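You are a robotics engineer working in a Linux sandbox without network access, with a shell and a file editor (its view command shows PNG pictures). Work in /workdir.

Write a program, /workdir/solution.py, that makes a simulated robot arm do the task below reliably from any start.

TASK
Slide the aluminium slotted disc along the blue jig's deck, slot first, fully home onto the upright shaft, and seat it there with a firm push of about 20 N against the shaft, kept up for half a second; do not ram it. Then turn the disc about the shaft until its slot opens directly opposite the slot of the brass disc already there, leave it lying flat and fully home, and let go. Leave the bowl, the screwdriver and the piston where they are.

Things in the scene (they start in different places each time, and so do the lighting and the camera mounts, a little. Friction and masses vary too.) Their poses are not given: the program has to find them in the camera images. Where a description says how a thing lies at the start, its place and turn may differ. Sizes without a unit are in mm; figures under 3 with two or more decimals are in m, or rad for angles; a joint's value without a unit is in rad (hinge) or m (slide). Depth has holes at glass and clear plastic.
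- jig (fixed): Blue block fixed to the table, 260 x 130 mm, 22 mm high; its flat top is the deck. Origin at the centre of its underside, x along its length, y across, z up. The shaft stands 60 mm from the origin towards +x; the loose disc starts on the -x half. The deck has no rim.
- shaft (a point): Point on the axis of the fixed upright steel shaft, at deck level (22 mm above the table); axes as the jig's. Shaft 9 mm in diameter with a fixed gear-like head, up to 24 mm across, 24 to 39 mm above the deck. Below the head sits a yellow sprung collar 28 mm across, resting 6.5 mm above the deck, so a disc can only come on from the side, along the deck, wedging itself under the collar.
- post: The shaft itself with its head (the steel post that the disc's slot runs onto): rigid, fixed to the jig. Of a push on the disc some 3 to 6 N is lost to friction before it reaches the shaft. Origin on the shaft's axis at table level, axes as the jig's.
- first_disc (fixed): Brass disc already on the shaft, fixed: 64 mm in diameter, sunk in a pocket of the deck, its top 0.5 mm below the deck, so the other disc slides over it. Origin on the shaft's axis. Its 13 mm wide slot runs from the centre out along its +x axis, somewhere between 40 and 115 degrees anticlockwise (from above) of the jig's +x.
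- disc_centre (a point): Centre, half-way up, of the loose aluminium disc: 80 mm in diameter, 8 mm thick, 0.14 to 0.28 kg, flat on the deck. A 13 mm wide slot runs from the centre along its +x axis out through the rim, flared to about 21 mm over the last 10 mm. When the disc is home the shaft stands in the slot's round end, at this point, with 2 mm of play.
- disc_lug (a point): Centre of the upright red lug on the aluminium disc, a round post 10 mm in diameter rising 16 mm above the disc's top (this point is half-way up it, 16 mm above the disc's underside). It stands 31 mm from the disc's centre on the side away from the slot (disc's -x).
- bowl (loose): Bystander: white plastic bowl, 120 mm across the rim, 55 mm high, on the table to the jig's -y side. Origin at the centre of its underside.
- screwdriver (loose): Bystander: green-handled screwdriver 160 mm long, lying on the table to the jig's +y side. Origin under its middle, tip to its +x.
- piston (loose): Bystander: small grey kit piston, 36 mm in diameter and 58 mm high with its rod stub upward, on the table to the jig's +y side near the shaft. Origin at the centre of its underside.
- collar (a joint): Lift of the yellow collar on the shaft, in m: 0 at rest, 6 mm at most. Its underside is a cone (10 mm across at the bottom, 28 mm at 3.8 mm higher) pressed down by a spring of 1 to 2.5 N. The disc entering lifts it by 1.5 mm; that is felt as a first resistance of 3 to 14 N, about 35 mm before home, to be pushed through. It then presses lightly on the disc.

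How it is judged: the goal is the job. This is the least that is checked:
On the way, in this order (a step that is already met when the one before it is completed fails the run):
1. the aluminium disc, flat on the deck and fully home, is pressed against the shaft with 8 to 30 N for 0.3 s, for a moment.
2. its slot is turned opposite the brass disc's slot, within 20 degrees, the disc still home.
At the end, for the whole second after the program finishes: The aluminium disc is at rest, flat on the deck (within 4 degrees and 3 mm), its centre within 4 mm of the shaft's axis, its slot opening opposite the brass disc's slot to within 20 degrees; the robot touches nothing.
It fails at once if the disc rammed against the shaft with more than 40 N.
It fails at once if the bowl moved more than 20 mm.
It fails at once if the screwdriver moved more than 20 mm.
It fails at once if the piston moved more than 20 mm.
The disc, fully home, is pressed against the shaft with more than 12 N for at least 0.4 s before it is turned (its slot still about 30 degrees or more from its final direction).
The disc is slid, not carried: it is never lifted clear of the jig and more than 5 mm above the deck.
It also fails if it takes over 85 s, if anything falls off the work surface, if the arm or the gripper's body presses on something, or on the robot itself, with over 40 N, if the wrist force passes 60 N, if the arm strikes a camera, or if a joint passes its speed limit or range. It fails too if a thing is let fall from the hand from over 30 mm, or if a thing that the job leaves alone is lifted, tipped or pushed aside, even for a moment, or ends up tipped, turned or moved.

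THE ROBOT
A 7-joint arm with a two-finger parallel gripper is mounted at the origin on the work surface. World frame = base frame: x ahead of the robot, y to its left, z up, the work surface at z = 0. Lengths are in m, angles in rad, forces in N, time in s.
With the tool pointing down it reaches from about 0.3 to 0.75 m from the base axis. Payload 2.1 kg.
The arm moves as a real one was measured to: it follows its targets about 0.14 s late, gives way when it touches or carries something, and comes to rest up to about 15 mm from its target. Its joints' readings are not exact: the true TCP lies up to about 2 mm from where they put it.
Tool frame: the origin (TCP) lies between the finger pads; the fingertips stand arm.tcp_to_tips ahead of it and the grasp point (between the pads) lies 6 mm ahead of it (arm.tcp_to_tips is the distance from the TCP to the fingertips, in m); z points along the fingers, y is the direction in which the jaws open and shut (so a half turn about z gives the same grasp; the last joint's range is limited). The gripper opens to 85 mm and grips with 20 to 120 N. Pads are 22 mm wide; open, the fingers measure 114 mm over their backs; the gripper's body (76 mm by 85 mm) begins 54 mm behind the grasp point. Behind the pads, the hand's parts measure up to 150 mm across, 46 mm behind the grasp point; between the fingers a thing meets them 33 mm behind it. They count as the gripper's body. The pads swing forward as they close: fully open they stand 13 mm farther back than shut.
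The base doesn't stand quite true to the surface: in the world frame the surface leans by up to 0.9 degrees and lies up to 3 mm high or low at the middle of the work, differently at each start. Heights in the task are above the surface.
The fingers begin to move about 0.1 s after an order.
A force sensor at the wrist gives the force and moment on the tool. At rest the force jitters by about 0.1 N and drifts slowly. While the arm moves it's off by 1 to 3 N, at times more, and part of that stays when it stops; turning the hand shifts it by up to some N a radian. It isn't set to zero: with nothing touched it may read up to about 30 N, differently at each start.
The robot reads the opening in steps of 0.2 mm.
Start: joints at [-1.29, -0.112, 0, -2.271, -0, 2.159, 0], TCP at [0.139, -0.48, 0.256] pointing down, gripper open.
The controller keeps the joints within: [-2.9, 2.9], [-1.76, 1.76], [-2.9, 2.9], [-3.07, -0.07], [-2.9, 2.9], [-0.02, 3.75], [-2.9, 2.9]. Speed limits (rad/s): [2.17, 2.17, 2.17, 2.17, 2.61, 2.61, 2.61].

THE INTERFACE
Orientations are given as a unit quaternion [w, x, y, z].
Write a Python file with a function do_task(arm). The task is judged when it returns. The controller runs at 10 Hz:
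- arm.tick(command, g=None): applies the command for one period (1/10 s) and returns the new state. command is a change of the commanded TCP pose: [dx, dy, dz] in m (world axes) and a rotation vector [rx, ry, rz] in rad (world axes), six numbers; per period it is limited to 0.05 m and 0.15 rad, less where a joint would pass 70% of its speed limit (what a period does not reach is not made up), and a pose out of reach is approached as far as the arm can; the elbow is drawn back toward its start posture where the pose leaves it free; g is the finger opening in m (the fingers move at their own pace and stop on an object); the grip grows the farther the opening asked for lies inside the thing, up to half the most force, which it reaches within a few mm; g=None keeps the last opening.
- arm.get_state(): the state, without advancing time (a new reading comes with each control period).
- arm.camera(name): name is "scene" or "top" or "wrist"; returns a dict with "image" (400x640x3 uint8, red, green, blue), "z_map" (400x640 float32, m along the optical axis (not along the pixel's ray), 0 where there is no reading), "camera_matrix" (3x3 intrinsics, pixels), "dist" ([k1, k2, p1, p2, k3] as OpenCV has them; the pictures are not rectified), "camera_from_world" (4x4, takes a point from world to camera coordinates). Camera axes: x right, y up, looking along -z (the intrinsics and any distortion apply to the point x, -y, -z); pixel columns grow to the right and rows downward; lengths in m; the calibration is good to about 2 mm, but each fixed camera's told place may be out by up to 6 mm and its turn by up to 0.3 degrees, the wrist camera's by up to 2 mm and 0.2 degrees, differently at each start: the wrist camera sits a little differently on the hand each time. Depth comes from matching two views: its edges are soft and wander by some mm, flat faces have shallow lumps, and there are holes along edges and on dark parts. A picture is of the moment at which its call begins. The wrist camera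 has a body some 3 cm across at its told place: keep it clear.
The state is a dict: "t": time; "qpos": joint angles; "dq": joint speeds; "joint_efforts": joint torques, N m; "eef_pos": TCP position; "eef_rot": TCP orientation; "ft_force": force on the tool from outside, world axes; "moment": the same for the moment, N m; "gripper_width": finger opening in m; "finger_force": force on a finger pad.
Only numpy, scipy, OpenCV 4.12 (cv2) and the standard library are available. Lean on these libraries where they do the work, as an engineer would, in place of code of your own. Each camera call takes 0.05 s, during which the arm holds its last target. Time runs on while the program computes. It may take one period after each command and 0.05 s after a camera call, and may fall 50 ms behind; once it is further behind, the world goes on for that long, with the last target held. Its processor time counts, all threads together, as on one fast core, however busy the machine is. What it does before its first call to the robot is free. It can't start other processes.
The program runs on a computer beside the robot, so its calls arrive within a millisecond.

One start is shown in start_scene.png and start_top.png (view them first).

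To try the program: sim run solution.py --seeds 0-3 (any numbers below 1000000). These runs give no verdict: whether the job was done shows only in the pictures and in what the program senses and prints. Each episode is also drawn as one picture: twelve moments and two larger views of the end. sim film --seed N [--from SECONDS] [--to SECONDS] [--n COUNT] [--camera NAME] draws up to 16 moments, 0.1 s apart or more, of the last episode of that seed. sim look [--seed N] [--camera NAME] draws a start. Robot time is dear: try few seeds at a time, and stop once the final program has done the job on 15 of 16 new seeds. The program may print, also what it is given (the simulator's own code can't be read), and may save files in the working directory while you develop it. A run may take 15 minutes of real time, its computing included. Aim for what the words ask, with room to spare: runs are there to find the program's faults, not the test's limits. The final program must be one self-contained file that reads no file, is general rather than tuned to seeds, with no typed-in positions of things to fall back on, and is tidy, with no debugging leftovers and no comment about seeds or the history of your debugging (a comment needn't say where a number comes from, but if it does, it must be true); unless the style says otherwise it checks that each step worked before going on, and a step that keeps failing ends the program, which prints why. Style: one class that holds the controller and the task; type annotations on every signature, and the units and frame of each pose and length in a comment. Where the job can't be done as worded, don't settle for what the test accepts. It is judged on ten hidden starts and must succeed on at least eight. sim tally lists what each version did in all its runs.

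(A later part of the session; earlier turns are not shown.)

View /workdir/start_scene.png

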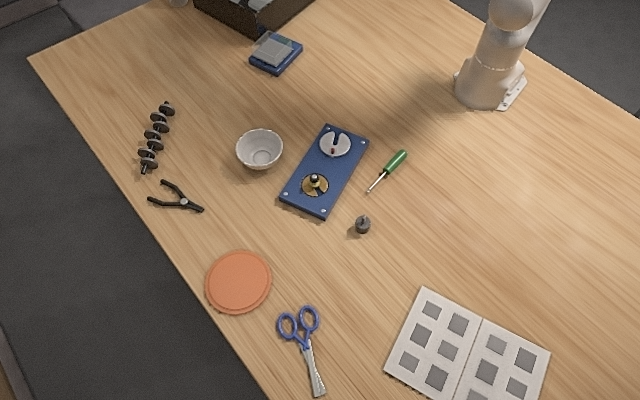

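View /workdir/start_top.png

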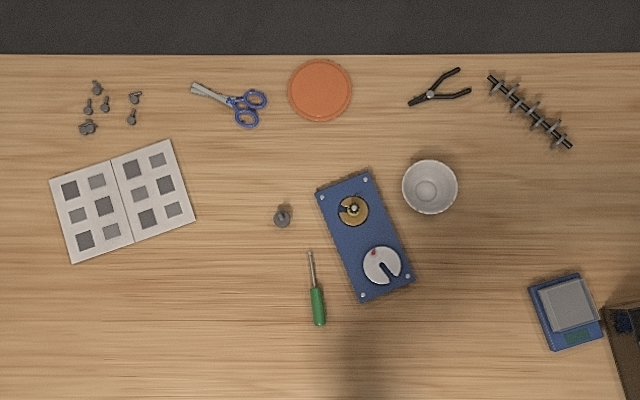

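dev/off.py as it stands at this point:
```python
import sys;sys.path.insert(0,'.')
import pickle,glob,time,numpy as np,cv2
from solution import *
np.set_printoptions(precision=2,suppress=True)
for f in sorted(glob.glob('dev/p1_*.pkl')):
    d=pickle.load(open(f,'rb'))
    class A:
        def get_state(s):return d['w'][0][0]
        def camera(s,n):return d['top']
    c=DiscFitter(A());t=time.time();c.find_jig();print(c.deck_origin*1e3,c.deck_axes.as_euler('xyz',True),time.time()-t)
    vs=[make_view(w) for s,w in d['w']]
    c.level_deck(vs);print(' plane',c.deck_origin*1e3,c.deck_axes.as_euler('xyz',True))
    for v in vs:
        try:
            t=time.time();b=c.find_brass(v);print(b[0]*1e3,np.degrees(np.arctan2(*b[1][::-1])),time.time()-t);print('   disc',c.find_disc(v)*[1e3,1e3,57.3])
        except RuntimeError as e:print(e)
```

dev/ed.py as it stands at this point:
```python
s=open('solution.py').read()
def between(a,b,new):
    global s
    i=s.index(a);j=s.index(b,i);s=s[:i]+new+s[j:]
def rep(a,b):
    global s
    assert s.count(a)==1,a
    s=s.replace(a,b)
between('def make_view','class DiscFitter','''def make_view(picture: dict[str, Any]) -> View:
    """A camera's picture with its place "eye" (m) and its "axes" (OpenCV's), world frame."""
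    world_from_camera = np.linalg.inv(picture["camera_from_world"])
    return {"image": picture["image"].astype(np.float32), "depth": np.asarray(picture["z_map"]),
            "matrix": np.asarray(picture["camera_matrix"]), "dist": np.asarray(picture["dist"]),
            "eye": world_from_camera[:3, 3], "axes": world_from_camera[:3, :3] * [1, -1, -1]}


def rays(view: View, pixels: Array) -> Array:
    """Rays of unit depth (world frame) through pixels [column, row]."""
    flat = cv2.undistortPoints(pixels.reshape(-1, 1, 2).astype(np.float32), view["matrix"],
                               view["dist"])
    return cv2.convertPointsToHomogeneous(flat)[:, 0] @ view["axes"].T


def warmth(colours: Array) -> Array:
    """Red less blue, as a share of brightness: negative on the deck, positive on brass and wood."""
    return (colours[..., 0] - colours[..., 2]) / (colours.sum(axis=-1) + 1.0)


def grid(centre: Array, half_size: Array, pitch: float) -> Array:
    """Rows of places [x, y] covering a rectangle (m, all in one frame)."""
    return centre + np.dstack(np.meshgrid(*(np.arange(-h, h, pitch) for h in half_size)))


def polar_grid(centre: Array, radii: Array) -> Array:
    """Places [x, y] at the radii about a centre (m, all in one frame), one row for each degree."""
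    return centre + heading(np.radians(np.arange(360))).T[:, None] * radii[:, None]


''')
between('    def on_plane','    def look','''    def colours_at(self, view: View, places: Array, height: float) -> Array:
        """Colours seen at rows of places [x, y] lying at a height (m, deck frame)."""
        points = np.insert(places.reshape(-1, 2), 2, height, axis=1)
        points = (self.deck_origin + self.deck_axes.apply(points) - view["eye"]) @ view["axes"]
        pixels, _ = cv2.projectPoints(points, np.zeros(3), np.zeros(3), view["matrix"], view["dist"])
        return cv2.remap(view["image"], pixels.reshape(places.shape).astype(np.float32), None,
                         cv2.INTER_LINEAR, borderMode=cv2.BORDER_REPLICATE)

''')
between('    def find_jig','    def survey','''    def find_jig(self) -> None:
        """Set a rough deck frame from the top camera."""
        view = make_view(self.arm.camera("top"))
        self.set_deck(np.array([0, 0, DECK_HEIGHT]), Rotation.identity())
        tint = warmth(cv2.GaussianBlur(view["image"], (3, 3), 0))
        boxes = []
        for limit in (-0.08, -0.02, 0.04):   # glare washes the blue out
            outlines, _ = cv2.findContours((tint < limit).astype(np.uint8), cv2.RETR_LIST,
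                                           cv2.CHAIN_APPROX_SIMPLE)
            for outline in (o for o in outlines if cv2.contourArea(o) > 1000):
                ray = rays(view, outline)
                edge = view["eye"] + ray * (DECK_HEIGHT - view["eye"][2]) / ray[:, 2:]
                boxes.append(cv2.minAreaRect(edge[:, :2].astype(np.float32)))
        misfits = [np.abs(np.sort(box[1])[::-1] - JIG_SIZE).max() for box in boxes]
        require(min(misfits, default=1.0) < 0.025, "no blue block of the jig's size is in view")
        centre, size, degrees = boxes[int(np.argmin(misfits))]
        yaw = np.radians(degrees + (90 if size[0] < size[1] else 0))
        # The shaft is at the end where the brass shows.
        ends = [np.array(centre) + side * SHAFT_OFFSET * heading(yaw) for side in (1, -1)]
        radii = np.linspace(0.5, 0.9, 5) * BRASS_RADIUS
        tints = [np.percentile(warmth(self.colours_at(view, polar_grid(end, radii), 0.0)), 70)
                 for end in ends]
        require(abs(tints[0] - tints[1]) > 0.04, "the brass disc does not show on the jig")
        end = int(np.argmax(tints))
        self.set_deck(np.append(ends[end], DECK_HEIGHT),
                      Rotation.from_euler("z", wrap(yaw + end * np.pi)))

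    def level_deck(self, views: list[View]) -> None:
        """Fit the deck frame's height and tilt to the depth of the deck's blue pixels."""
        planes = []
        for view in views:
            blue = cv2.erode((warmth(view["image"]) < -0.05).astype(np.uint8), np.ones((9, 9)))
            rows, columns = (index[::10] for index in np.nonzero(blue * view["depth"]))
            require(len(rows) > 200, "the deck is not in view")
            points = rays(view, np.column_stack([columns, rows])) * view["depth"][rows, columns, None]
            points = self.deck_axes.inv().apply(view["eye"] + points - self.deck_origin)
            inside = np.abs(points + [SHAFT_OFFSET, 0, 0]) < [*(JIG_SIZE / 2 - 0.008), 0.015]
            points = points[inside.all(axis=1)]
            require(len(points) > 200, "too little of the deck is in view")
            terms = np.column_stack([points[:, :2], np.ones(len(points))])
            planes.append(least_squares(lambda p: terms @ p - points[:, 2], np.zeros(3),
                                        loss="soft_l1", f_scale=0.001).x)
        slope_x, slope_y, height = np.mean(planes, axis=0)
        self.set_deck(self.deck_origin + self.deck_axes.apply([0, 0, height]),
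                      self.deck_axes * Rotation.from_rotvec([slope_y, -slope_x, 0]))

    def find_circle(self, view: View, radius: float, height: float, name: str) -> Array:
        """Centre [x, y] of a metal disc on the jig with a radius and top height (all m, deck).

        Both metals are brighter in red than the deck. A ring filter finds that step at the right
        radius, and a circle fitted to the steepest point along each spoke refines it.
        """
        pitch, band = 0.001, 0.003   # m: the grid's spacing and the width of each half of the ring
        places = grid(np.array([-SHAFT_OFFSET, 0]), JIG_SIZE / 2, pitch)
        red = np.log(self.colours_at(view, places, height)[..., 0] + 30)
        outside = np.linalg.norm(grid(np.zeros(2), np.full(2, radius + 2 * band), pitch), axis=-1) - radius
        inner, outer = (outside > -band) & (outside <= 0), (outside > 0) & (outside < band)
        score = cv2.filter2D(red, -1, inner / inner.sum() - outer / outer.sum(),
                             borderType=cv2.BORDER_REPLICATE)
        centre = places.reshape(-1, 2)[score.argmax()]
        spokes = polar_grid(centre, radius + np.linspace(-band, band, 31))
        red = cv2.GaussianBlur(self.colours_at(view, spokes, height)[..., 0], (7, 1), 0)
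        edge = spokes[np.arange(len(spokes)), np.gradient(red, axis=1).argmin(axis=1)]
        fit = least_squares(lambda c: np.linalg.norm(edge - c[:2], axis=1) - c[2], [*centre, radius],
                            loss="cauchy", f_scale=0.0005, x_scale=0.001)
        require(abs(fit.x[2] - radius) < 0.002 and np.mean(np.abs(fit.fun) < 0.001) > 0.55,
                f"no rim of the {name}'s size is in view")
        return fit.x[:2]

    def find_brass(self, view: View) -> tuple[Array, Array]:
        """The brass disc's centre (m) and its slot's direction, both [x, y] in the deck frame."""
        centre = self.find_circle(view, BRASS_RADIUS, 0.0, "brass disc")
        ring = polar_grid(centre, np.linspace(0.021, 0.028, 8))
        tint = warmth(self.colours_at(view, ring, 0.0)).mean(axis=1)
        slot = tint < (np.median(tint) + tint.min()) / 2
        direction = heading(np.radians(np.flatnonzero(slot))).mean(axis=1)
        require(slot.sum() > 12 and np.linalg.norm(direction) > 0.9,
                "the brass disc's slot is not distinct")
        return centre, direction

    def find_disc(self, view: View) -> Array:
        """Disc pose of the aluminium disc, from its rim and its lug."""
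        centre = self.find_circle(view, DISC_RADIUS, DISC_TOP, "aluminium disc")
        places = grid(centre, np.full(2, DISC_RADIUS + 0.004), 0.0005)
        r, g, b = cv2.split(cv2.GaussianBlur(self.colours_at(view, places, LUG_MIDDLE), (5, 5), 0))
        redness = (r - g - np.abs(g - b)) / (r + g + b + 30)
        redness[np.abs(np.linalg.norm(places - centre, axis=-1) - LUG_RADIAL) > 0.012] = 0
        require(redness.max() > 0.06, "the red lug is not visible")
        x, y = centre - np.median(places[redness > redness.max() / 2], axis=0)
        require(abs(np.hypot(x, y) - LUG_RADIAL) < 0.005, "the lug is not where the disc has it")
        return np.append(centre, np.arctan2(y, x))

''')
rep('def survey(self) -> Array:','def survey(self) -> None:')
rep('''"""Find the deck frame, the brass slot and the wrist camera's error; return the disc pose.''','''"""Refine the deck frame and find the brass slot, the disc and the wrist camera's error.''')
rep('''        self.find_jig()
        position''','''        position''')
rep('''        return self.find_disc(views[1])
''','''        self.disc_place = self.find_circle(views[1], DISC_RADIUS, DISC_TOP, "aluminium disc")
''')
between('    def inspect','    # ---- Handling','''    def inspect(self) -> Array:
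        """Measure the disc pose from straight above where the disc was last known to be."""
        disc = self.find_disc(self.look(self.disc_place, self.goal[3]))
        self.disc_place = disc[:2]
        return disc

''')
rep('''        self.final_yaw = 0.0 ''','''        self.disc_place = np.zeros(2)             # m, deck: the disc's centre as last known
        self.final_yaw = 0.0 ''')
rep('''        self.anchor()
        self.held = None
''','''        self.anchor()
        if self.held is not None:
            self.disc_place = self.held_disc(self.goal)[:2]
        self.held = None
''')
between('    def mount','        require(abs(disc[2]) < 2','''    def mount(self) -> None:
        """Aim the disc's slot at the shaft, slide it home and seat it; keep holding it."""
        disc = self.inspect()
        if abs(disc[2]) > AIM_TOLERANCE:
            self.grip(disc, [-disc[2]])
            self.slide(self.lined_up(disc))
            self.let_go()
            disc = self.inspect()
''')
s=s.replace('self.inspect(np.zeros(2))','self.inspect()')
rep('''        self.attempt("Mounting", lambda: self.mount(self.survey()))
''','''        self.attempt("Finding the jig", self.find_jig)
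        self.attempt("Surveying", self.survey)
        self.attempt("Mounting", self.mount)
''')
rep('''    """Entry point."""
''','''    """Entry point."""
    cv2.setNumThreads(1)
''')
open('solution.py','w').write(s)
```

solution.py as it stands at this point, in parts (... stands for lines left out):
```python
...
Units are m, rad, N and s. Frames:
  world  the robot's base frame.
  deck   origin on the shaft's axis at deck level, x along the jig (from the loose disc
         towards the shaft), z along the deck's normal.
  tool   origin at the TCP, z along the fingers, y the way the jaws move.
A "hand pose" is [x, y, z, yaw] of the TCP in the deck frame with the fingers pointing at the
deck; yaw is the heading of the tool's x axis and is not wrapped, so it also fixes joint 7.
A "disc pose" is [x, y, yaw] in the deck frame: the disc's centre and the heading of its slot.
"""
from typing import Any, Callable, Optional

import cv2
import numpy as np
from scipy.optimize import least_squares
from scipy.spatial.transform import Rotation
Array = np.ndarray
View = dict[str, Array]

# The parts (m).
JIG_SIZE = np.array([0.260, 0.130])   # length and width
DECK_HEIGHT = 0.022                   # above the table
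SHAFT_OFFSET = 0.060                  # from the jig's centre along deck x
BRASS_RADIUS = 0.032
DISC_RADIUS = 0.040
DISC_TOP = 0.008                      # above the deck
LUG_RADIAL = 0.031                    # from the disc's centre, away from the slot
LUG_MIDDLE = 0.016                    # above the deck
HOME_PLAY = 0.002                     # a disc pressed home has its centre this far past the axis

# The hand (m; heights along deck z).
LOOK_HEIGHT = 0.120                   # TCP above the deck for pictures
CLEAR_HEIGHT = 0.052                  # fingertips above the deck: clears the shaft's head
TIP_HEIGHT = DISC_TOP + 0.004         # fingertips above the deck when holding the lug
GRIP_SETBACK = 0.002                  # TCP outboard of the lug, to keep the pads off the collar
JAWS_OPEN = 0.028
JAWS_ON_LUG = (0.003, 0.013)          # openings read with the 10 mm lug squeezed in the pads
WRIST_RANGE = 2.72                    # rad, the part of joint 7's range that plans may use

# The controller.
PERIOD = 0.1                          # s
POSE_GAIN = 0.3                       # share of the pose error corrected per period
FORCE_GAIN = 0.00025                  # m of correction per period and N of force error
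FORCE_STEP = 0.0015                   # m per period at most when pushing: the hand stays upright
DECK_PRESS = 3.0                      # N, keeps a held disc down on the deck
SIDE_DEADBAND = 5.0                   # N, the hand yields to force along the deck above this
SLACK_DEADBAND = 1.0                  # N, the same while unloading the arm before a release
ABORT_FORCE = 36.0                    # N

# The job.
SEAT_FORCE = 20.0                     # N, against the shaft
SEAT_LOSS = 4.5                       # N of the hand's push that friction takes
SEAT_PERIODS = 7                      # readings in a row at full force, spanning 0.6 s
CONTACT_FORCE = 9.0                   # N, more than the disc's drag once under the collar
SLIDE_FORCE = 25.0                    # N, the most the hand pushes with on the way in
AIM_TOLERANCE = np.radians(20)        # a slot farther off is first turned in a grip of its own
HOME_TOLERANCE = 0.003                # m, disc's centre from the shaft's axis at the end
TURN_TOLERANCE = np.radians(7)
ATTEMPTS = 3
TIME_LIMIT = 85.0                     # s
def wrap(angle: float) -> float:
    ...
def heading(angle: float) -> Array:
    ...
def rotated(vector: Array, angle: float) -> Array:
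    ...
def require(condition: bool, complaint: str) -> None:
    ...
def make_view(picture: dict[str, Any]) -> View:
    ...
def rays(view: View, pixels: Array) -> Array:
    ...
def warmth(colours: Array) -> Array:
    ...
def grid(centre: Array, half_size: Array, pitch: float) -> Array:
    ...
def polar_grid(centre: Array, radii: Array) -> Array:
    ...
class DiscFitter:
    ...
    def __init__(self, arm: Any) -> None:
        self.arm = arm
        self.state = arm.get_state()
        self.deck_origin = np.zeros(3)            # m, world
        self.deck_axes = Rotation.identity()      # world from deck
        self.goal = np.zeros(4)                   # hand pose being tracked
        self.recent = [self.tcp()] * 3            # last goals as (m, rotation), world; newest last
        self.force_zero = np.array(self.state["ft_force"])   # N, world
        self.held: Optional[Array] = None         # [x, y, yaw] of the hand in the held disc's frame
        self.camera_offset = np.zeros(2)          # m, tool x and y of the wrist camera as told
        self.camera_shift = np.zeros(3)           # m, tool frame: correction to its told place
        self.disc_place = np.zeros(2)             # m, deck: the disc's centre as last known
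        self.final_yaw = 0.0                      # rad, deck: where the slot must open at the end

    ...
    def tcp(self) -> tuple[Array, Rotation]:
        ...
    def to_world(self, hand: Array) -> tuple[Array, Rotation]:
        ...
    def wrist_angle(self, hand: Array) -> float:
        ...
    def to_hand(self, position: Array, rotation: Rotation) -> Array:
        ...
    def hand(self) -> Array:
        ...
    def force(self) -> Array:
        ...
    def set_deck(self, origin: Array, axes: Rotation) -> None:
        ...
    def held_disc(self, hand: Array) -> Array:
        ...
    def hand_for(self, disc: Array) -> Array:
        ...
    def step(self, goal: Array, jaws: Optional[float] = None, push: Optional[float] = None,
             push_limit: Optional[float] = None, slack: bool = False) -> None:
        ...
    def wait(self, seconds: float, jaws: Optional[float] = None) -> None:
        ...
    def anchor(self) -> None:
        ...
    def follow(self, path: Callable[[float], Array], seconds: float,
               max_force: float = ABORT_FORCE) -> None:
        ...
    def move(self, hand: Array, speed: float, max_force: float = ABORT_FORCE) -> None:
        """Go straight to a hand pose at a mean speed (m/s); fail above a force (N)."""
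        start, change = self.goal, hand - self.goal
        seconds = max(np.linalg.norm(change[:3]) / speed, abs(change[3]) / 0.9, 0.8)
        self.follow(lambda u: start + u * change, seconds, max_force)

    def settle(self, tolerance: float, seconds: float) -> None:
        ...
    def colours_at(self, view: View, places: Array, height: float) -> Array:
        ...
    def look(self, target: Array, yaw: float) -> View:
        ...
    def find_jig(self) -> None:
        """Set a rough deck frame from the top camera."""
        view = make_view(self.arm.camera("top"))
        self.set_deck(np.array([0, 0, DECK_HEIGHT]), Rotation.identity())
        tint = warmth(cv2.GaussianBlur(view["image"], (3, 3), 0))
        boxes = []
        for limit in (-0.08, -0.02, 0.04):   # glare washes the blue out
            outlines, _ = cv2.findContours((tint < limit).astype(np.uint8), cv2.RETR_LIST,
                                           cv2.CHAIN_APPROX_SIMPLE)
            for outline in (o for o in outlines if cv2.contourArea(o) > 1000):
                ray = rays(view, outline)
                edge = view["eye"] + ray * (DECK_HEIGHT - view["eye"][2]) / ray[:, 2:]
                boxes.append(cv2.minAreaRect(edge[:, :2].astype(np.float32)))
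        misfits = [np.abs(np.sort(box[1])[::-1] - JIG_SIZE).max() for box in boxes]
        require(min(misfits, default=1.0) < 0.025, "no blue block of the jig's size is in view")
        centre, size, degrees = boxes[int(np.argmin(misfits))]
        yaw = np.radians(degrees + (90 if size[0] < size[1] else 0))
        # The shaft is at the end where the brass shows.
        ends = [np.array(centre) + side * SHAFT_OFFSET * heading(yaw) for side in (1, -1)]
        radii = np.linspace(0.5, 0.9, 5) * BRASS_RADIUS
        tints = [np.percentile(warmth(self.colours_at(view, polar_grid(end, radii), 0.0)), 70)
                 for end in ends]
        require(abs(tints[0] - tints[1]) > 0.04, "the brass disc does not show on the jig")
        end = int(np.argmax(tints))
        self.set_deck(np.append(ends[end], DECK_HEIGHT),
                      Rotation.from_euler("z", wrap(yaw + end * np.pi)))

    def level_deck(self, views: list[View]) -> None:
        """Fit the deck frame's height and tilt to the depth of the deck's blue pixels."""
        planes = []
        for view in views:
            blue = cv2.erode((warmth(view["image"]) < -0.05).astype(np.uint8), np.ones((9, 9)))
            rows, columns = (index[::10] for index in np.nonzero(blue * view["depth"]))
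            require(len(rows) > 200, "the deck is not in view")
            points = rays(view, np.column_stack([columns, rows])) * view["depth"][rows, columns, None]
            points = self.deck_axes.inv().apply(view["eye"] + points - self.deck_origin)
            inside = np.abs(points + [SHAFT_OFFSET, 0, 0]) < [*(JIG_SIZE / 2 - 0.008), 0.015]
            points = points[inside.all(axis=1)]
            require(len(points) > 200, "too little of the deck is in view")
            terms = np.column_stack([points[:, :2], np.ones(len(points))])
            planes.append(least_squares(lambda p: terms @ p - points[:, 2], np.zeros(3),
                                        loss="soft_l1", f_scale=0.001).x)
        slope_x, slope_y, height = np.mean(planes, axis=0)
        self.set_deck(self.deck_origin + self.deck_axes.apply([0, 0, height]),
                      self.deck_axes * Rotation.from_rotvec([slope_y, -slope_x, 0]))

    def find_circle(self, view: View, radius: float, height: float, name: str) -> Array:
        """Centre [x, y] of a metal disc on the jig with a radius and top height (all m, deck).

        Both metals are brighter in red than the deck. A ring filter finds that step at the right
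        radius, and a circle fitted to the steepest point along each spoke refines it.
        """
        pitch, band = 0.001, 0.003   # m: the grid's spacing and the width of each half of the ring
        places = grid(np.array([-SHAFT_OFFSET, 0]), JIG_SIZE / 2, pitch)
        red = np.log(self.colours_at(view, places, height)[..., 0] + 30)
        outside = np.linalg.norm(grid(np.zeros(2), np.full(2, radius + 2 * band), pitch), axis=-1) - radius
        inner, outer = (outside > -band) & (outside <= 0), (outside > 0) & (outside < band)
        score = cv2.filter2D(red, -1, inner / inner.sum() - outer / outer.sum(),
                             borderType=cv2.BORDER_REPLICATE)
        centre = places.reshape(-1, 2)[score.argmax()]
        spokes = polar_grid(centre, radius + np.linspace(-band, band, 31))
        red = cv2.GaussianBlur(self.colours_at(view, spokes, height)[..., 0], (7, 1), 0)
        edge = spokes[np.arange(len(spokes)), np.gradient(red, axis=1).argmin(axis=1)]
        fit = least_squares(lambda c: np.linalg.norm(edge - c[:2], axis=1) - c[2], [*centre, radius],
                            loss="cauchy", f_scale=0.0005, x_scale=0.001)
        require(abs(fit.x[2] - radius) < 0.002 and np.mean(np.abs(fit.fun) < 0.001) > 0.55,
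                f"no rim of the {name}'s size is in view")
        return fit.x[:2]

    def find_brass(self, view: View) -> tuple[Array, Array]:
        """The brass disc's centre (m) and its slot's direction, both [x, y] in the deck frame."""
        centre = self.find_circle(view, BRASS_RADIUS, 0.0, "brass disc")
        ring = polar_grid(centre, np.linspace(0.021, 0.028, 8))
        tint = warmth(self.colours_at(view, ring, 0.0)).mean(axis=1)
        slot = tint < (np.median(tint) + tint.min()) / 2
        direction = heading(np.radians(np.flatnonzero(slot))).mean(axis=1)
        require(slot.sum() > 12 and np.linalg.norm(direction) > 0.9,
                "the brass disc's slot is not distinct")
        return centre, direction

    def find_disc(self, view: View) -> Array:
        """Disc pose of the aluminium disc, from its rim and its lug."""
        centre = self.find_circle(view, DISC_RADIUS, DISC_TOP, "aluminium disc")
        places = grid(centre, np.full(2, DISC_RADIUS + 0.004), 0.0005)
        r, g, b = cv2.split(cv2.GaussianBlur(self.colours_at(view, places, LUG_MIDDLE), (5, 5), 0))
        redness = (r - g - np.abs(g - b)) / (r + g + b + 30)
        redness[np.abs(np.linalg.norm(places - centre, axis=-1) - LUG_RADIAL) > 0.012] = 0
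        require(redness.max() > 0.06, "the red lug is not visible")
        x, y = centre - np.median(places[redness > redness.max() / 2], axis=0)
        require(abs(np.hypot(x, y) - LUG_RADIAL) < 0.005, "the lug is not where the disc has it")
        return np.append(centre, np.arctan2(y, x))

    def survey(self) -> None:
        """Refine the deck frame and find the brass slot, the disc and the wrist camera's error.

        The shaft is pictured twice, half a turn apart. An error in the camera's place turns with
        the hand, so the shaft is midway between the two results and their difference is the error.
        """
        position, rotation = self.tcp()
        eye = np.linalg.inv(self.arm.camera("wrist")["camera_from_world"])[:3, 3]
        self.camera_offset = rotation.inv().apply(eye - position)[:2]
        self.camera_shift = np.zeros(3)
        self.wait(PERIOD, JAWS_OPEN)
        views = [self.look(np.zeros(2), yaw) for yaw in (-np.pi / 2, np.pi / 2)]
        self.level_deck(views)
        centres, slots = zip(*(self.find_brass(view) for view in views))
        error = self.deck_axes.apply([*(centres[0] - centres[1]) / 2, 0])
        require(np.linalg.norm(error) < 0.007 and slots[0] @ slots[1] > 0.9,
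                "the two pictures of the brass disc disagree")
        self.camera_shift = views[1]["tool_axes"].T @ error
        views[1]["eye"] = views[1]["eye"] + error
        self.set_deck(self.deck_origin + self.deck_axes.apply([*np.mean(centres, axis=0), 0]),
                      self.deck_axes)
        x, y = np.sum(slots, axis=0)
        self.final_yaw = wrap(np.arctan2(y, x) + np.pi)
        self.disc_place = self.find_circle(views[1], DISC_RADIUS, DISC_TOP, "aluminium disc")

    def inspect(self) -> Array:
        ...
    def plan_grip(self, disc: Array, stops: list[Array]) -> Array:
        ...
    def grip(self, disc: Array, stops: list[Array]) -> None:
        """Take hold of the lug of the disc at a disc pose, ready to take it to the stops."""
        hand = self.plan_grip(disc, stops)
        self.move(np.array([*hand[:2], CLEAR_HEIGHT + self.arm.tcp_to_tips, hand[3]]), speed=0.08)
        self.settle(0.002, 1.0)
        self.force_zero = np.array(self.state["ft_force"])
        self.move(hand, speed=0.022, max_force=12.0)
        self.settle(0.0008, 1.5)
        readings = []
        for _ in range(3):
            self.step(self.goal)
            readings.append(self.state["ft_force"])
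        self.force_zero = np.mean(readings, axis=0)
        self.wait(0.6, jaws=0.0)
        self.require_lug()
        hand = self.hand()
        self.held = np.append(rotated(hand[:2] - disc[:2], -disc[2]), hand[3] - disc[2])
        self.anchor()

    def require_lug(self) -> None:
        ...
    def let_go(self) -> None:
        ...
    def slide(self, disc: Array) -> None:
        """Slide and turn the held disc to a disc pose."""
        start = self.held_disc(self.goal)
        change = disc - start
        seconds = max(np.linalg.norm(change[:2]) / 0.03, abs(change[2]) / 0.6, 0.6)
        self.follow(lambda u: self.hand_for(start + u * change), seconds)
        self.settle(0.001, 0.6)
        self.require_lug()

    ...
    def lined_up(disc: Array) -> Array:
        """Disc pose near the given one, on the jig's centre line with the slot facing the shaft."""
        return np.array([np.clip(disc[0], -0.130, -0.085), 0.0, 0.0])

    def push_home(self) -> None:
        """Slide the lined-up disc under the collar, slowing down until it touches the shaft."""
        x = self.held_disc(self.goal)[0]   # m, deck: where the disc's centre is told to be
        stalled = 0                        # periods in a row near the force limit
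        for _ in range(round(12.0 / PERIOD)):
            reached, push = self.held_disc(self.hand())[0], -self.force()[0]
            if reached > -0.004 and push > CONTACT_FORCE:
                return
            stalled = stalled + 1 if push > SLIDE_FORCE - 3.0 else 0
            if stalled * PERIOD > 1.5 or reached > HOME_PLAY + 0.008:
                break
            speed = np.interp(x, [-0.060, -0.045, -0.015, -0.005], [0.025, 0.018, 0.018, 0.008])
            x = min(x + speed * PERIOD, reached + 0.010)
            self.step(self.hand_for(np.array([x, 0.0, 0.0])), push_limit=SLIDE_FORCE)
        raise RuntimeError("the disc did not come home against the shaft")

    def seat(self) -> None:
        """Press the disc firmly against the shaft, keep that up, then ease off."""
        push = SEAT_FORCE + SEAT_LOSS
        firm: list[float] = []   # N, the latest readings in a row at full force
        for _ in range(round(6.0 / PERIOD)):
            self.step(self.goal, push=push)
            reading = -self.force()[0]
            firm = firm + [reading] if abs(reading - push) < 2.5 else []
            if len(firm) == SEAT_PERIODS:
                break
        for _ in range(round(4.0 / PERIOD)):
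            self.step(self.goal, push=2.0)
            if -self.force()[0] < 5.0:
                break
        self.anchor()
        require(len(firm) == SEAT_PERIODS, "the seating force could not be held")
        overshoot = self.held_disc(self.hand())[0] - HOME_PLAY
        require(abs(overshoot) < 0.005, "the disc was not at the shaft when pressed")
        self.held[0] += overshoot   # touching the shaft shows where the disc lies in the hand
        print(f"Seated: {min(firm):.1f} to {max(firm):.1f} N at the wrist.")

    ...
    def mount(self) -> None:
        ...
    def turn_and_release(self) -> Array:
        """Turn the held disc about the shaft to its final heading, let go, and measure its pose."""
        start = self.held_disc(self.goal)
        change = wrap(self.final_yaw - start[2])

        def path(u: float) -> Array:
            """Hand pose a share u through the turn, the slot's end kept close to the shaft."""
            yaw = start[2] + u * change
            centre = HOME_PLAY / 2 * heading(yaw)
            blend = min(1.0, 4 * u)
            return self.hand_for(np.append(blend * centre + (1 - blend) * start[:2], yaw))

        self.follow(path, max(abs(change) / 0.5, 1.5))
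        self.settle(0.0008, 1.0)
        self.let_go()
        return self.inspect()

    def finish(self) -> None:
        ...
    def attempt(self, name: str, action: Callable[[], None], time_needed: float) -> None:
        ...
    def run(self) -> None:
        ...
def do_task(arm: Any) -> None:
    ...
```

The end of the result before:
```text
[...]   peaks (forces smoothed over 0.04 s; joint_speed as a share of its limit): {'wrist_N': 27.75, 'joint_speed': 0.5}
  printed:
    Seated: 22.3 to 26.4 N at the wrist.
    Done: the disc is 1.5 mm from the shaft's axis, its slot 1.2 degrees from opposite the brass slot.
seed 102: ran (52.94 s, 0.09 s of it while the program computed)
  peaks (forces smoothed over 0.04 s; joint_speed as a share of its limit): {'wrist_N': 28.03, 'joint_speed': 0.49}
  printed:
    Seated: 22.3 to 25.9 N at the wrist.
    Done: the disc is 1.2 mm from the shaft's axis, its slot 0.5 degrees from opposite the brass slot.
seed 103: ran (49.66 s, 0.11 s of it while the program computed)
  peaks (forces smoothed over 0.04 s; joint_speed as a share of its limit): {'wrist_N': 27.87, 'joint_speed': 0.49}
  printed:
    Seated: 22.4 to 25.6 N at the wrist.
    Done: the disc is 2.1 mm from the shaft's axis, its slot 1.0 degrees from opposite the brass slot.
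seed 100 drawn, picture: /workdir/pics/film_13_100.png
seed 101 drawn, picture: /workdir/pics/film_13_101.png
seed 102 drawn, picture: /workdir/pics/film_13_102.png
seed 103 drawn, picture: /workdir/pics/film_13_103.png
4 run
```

```bash
cd /workdir; cat > dev/ed6.py <<'E'
exec(open('dev/ed.py').read().split("between('def make_view'")[0])
rep('''BRASS_RADIUS = 0.032
''','''BRASS_RADIUS = 0.032
BRASS_BAND = (0.021, 0.028)           # radii at which the brass slot shows beyond the collar
''')
rep('''# The controller.
''','''# What the cameras' results may differ by from the parts' sizes (m).
JIG_SLACK = 0.025                     # the jig's outline in the top camera
RIM_SLACK = 0.002                     # a disc's radius
LUG_SLACK = 0.005                     # the lug's distance from the disc's centre
CAMERA_SLACK = 0.007                  # the wrist camera's place, along the deck

# The controller.
''')
rep('''ABORT_FORCE =''','''ROUGH, FINE = 0.002, 0.0008           # m, how near the TCP is brought to its goal
ABORT_FORCE =''')
rep('''SEAT_FORCE = 20.0 ''','''LINE_UP_X = (-0.130, -0.085)          # m, deck x within which the disc's centre is lined up
SLIDE_X = (-0.060, -0.045, -0.015, -0.005)   # m, deck x of the disc's centre on the way in
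SLIDE_SPEED = (0.025, 0.018, 0.018, 0.008)   # m/s at those places
SLIDE_LEAD = 0.010                    # m, the most the goal runs ahead of the disc along deck x
CONTACT_X = (-0.004, 0.010)           # m, deck x of the disc's centre where the shaft is expected
SEAT_X_SLACK = 0.005                  # m, along deck x between the felt and the seen shaft
SEAT_FORCE = 20.0 ''')
rep('< 0.025, "no blue','< JIG_SLACK, "no blue')
rep('abs(fit.x[2] - radius) < 0.002 and np.mean(np.abs(fit.fun) < 0.001)','abs(fit.x[2] - radius) < RIM_SLACK and np.mean(np.abs(fit.fun) < pitch)')
rep('loss="cauchy", f_scale=0.0005, x_scale=0.001)','loss="cauchy", f_scale=pitch / 2, x_scale=pitch)')
rep('''        outside = np.linalg.norm(grid(np.zeros(2), np.full(2, radius + 2 * band), pitch), axis=-1) - radius
''','''        window = grid(np.zeros(2), np.full(2, radius + 2 * band), pitch)
        outside = np.linalg.norm(window, axis=-1) - radius
''')
rep('np.linspace(0.021, 0.028, 8)','np.linspace(*BRASS_BAND, 8)')
rep('''        places = grid(centre, np.full(2, DISC_RADIUS + 0.004), 0.0005)
''','''        pitch, band = 0.0005, 0.012   # m: the grid's spacing and the search's radial half-width
        places = grid(centre, np.full(2, LUG_RADIAL + band), pitch)
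''')
rep('- LUG_RADIAL) > 0.012]','- LUG_RADIAL) > band]')
rep('- LUG_RADIAL) < 0.005,','- LUG_RADIAL) < LUG_SLACK,')
rep('np.linalg.norm(error) < 0.007','np.linalg.norm(error) < CAMERA_SLACK')
rep('''        planes = []
''','''        bounds = [*(JIG_SIZE / 2 - 0.008), 0.015]   # m, deck axes: half-sizes of a box inside the rim
        roughness = 0.001                           # m, of the depth readings
        planes = []
''')
rep('< [*(JIG_SIZE / 2 - 0.008), 0.015]\n','< bounds\n')
rep('f_scale=0.001).x','f_scale=roughness).x')
rep('self.settle(0.002, 1.0)','self.settle(ROUGH, 1.0)');rep('self.settle(0.0008, 1.5)','self.settle(FINE, 1.5)')
rep('self.settle(0.001, 0.6)','self.settle(FINE, 0.6)');rep('self.settle(0.0008, 1.0)','self.settle(FINE, 1.0)')
rep('''        seconds = max(np.linalg.norm(change[:2]) / 0.03, abs(change[2]) / 0.6, 0.6)
''','''        speed, turn_rate = 0.03, 0.6   # m/s and rad/s, mean
        seconds = max(np.linalg.norm(change[:2]) / speed, abs(change[2]) / turn_rate, 0.6)
''')
rep('''        seconds = max(np.linalg.norm(change[:3]) / speed, abs(change[3]) / 0.9, 0.8)
''','''        turn_rate = 0.9   # rad/s, mean
        seconds = max(np.linalg.norm(change[:3]) / speed, abs(change[3]) / turn_rate, 0.8)
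''')
rep('''        self.follow(path, max(abs(change) / 0.5, 1.5))''','''        turn_rate = 0.5   # rad/s, mean
        self.follow(path, max(abs(change) / turn_rate, 1.5))''')
rep('np.clip(disc[0], -0.130, -0.085)','np.clip(disc[0], *LINE_UP_X)')
rep('reached > -0.004','reached > CONTACT_X[0]');rep('reached > HOME_PLAY + 0.008','reached > CONTACT_X[1]')
rep('''            speed = np.interp(x, [-0.060, -0.045, -0.015, -0.005], [0.025, 0.018, 0.018, 0.008])
            x = min(x + speed * PERIOD, reached + 0.010)''','''            x = min(x + np.interp(x, SLIDE_X, SLIDE_SPEED) * PERIOD, reached + SLIDE_LEAD)''')
rep('abs(overshoot) < 0.005','abs(overshoot) < SEAT_X_SLACK')
rep("# [x, y, yaw] of the hand in the held disc's frame","# m, rad: the hand's [x, y, yaw] seen from the disc")
rep("""A "disc pose" is [x, y, yaw] in the deck frame: the disc's centre and the heading of its slot.""","""A "disc pose" is [x, y, yaw] in the deck frame: the disc's centre and the heading of its slot.
Seen from the disc, the origin is its centre and x runs out along its slot.""")
open('solution.py','w').write(s)
E
python3 dev/ed6.py; awk 'length>102' solution.py; python3 dev/off.py
cat > dev/ends.py <<'E'
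import sys,glob,cv2,numpy as np
ims=[]
for s in range(int(sys.argv[1]),int(sys.argv[2])+1):
    i=cv2.imread(sorted(glob.glob(f'pics/film_*_{s}.png'))[-1])
    ims.append(np.hstack([i[:225,:300],i[450:675,900:],cv2.resize(i[675:975,150:450],(225,225))]))
cv2.imwrite('m.png',np.vstack([np.hstack(ims[k:k+2]) for k in range(0,len(ims),2)]))
E
python3 dev/ends.py 100 103
```

View /workdir/m.png

```text
[664.33 -35.51  22.  ] [  0.     0.   -33.56] 0.016492128372192383
 plane [664.33 -35.51  26.33] [  0.51   0.19 -33.56]
[-3.5   2.61] 96.00000000000001 0.07245612144470215
the red lug is not visible
[-2.55  2.25] 95.5 0.027112245559692383
   disc [-119.16   -2.21   -8.13]
[-4.07  2.84] 95.5 0.02689337730407715
the red lug is not visible
[628.18  73.04  22.  ] [ 0.   0.  30.9] 0.016574859619140625
 plane [628.18  73.04  22.17] [ 0.32  0.48 30.91]
[-0.17 -5.94] 72.0 0.057801008224487305
   disc [-127.18   -1.54  -91.67]
[ 2.38 -6.73] 72.0 0.024613380432128906
   disc [-124.5    -2.27 -106.97]
[-0.89 -3.93] 71.5 0.02413153648376465
   disc [-127.56    0.59 -105.83]
```

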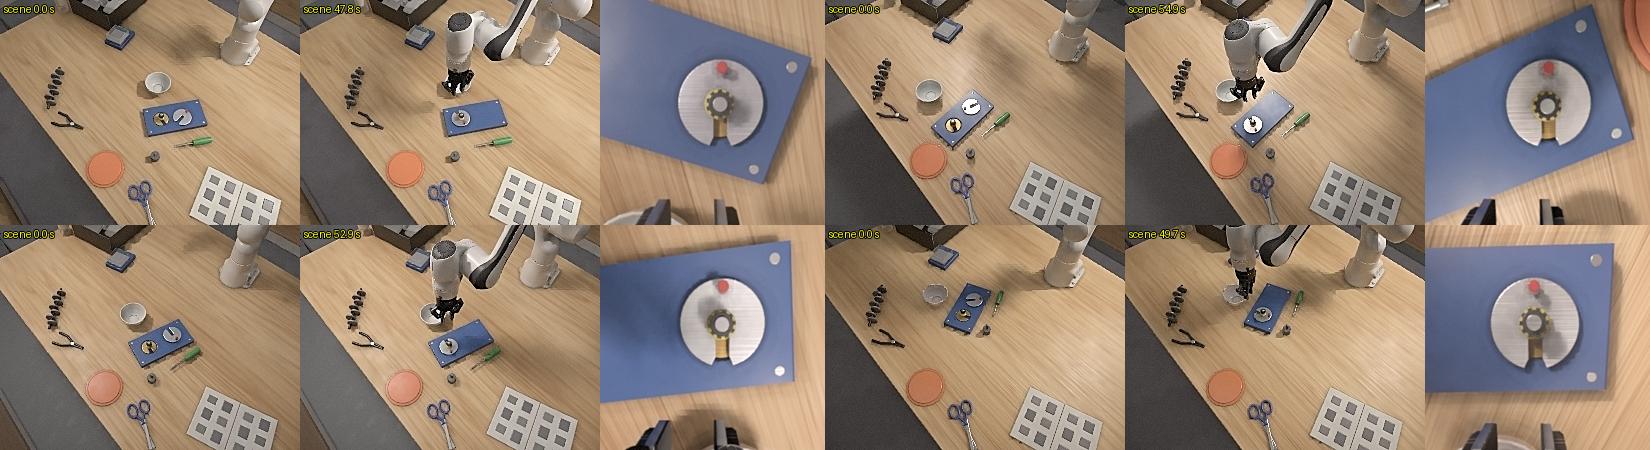

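```bash
cd /workdir; sim run solution.py --seeds 200-207 | grep -v -e drawn -e printed; python3 dev/ends.py 200 207
```

View /workdir/m.png

```text
seed 200: ran (54.62 s, 0.27 s of it while the program computed)
  peaks (forces smoothed over 0.04 s; joint_speed as a share of its limit): {'wrist_N': 27.35, 'joint_speed': 0.46}
    Seated: 22.1 to 25.8 N at the wrist.
    Done: the disc is 0.2 mm from the shaft's axis, its slot 0.2 degrees from opposite the brass slot.
seed 201: ran (51.58 s, 0.42 s of it while the program computed)
  peaks (forces smoothed over 0.04 s; joint_speed as a share of its limit): {'wrist_N': 27.9, 'joint_speed': 0.47}
    Seated: 22.1 to 25.5 N at the wrist.
    Done: the disc is 0.6 mm from the shaft's axis, its slot 0.5 degrees from opposite the brass slot.
seed 202: ran (52.31 s, 0.56 s of it while the program computed)
  peaks (forces smoothed over 0.04 s; joint_speed as a share of its limit): {'wrist_N': 27.88, 'joint_speed': 0.55}
    Seated: 22.2 to 25.4 N at the wrist.
    Done: the disc is 1.1 mm from the shaft's axis, its slot 0.8 degrees from opposite the brass slot.
seed 203: ran (52.19 s, 0.44 s of it while the program computed)
  peaks (forces smoothed over 0.04 s; joint_speed as a share of its limit): {'wrist_N': 27.68, 'joint_speed': 0.46}
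    Seated: 22.2 to 25.7 N at the wrist.
    Done: the disc is 0.1 mm from the shaft's axis, its slot 0.9 degrees from opposite the brass slot.
seed 204: ran (53.3 s, 0.25 s of it while the program computed)
  peaks (forces smoothed over 0.04 s; joint_speed as a share of its limit): {'wrist_N': 27.69, 'joint_speed': 0.47}
    Seated: 22.6 to 26.1 N at the wrist.
    Done: the disc is 0.2 mm from the shaft's axis, its slot 0.4 degrees from opposite the brass slot.
seed 205: ran (53.9 s, 0.25 s of it while the program computed)
  peaks (forces smoothed over 0.04 s; joint_speed as a share of its limit): {'wrist_N': 27.54, 'joint_speed': 0.49}
    Seated: 22.5 to 25.5 N at the wrist.
    Done: the disc is 0.5 mm from the shaft's axis, its slot 0.1 degrees from opposite the brass slot.
seed 206: ran (53.57 s, 0.52 s of it while the program computed)
  peaks (forces smoothed over 0.04 s; joint_speed as a share of its limit): {'wrist_N': 27.65, 'joint_speed': 0.54}
    Seated: 22.6 to 25.6 N at the wrist.
    Done: the disc is 1.7 mm from the shaft's axis, its slot 0.3 degrees from opposite the brass slot.
seed 207: ran (49.24 s, 0.29 s of it while the program computed)
  peaks (forces smoothed over 0.04 s; joint_speed as a share of its limit): {'wrist_N': 27.59, 'joint_speed': 0.47}
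    Seated: 22.6 to 26.0 N at the wrist.
    Done: the disc is 0.2 mm from the shaft's axis, its slot 0.8 degrees from opposite the brass slot.
8 run
```

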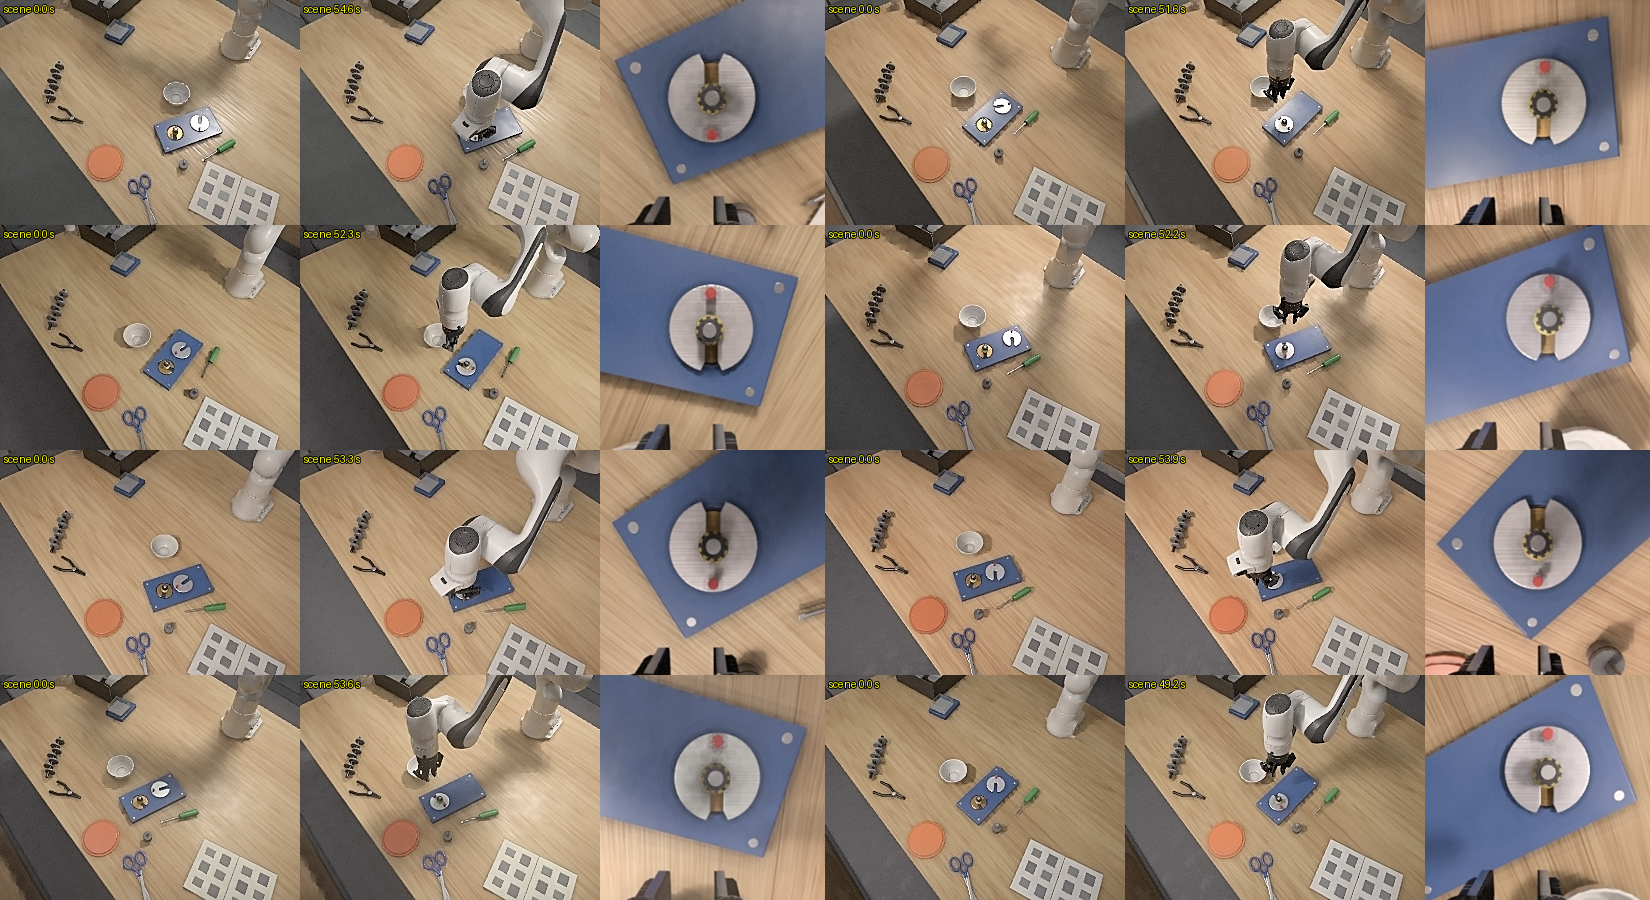

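```bash
cd /workdir; sim run solution.py --seeds 208-215 | grep -v -e drawn -e printed; python3 dev/ends.py 208 215; sim tally
```

View /workdir/m.png

```text
seed 208: ran (50.71 s, 0.06 s of it while the program computed)
  peaks (forces smoothed over 0.04 s; joint_speed as a share of its limit): {'wrist_N': 27.69, 'joint_speed': 0.47}
    Seated: 22.6 to 26.1 N at the wrist.
    Done: the disc is 2.1 mm from the shaft's axis, its slot 0.6 degrees from opposite the brass slot.
seed 209: ran (51.77 s, 0.22 s of it while the program computed)
  peaks (forces smoothed over 0.04 s; joint_speed as a share of its limit): {'wrist_N': 27.6, 'joint_speed': 0.47}
    Seated: 22.3 to 25.7 N at the wrist.
    Done: the disc is 1.6 mm from the shaft's axis, its slot 0.5 degrees from opposite the brass slot.
seed 210: ran (54.73 s, 0.08 s of it while the program computed)
  peaks (forces smoothed over 0.04 s; joint_speed as a share of its limit): {'wrist_N': 28.12, 'joint_speed': 0.49}
    Seated: 22.3 to 25.8 N at the wrist.
    Done: the disc is 1.6 mm from the shaft's axis, its slot 1.3 degrees from opposite the brass slot.
seed 211: ran (51.24 s, 0.19 s of it while the program computed)
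  peaks (forces smoothed over 0.04 s; joint_speed as a share of its limit): {'wrist_N': 27.27, 'joint_speed': 0.47}
    Seated: 22.8 to 25.2 N at the wrist.
    Done: the disc is 1.4 mm from the shaft's axis, its slot 1.2 degrees from opposite the brass slot.
seed 212: ran (51.66 s, 0.11 s of it while the program computed)
  peaks (forces smoothed over 0.04 s; joint_speed as a share of its limit): {'wrist_N': 27.09, 'joint_speed': 0.47}
    Seated: 22.1 to 25.2 N at the wrist.
    Done: the disc is 2.0 mm from the shaft's axis, its slot 1.1 degrees from opposite the brass slot.
seed 213: ran (54.08 s, 0.12 s of it while the program computed)
  peaks (forces smoothed over 0.04 s; joint_speed as a share of its limit): {'wrist_N': 27.36, 'joint_speed': 0.5}
    Seated: 22.2 to 25.6 N at the wrist.
    Done: the disc is 0.7 mm from the shaft's axis, its slot 0.3 degrees from opposite the brass slot.
seed 214: ran (40.65 s, 0.15 s of it while the program computed)
  peaks (forces smoothed over 0.04 s; joint_speed as a share of its limit): {'wrist_N': 27.02, 'joint_speed': 0.47}
    Seated: 22.8 to 25.1 N at the wrist.
    Done: the disc is 1.6 mm from the shaft's axis, its slot 0.5 degrees from opposite the brass slot.
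seed 215: ran (54.98 s, 0.13 s of it while the program computed)
  peaks (forces smoothed over 0.04 s; joint_speed as a share of its limit): {'wrist_N': 26.9, 'joint_speed': 0.5}
    Seated: 22.2 to 25.2 N at the wrist.
    Done: the disc is 1.8 mm from the shaft's axis, its slot 0.5 degrees from opposite the brass slot.
8 run
version 1, dev/p0.py: 2 runs, on seeds 0-1; peak wrist force 0 N, highest fall 0 mm, largest shift of a thing to be left alone 0 mm
version 2, dev/p1.py: 2 runs, on seeds 0-1; peak wrist force 1 N, highest fall 0 mm, largest shift of a thing to be left alone 0 mm
version 3, dev/trace.py: 1 runs, on seeds 1; peak wrist force 27 N, highest fall 0 mm, largest shift of a thing to be left alone 0 mm
version 4, dev/trace.py: 3 runs, on seeds 0,5-6; peak wrist force 28 N, highest fall 0 mm, largest shift of a thing to be left alone 0 mm
version 5, dev/fault.py: 1 runs, on seeds 0; peak wrist force 28 N, highest fall 0 mm, largest shift of a thing to be left alone 0 mm
version 6, solution.py: 4 runs, on seeds 100-103; peak wrist force 28 N, highest fall 0 mm, largest shift of a thing to be left alone 0 mm
version 7, solution.py as it stands: 16 runs, on seeds 200-215; peak wrist force 28 N, highest fall 0 mm, largest shift of a thing to be left alone 0 mm
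```

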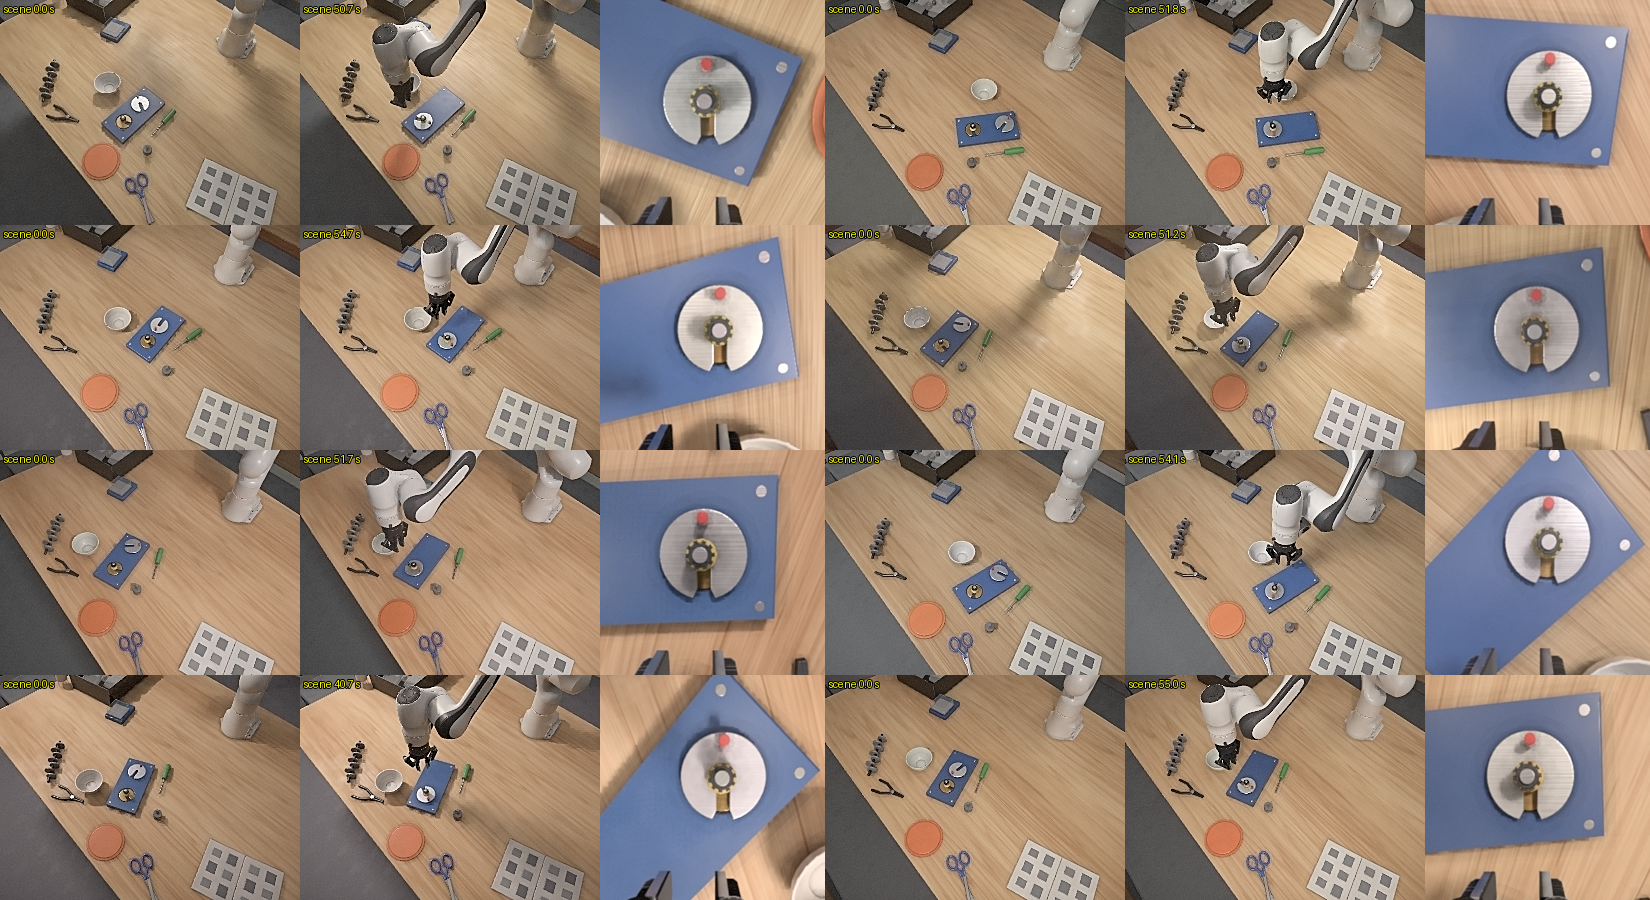

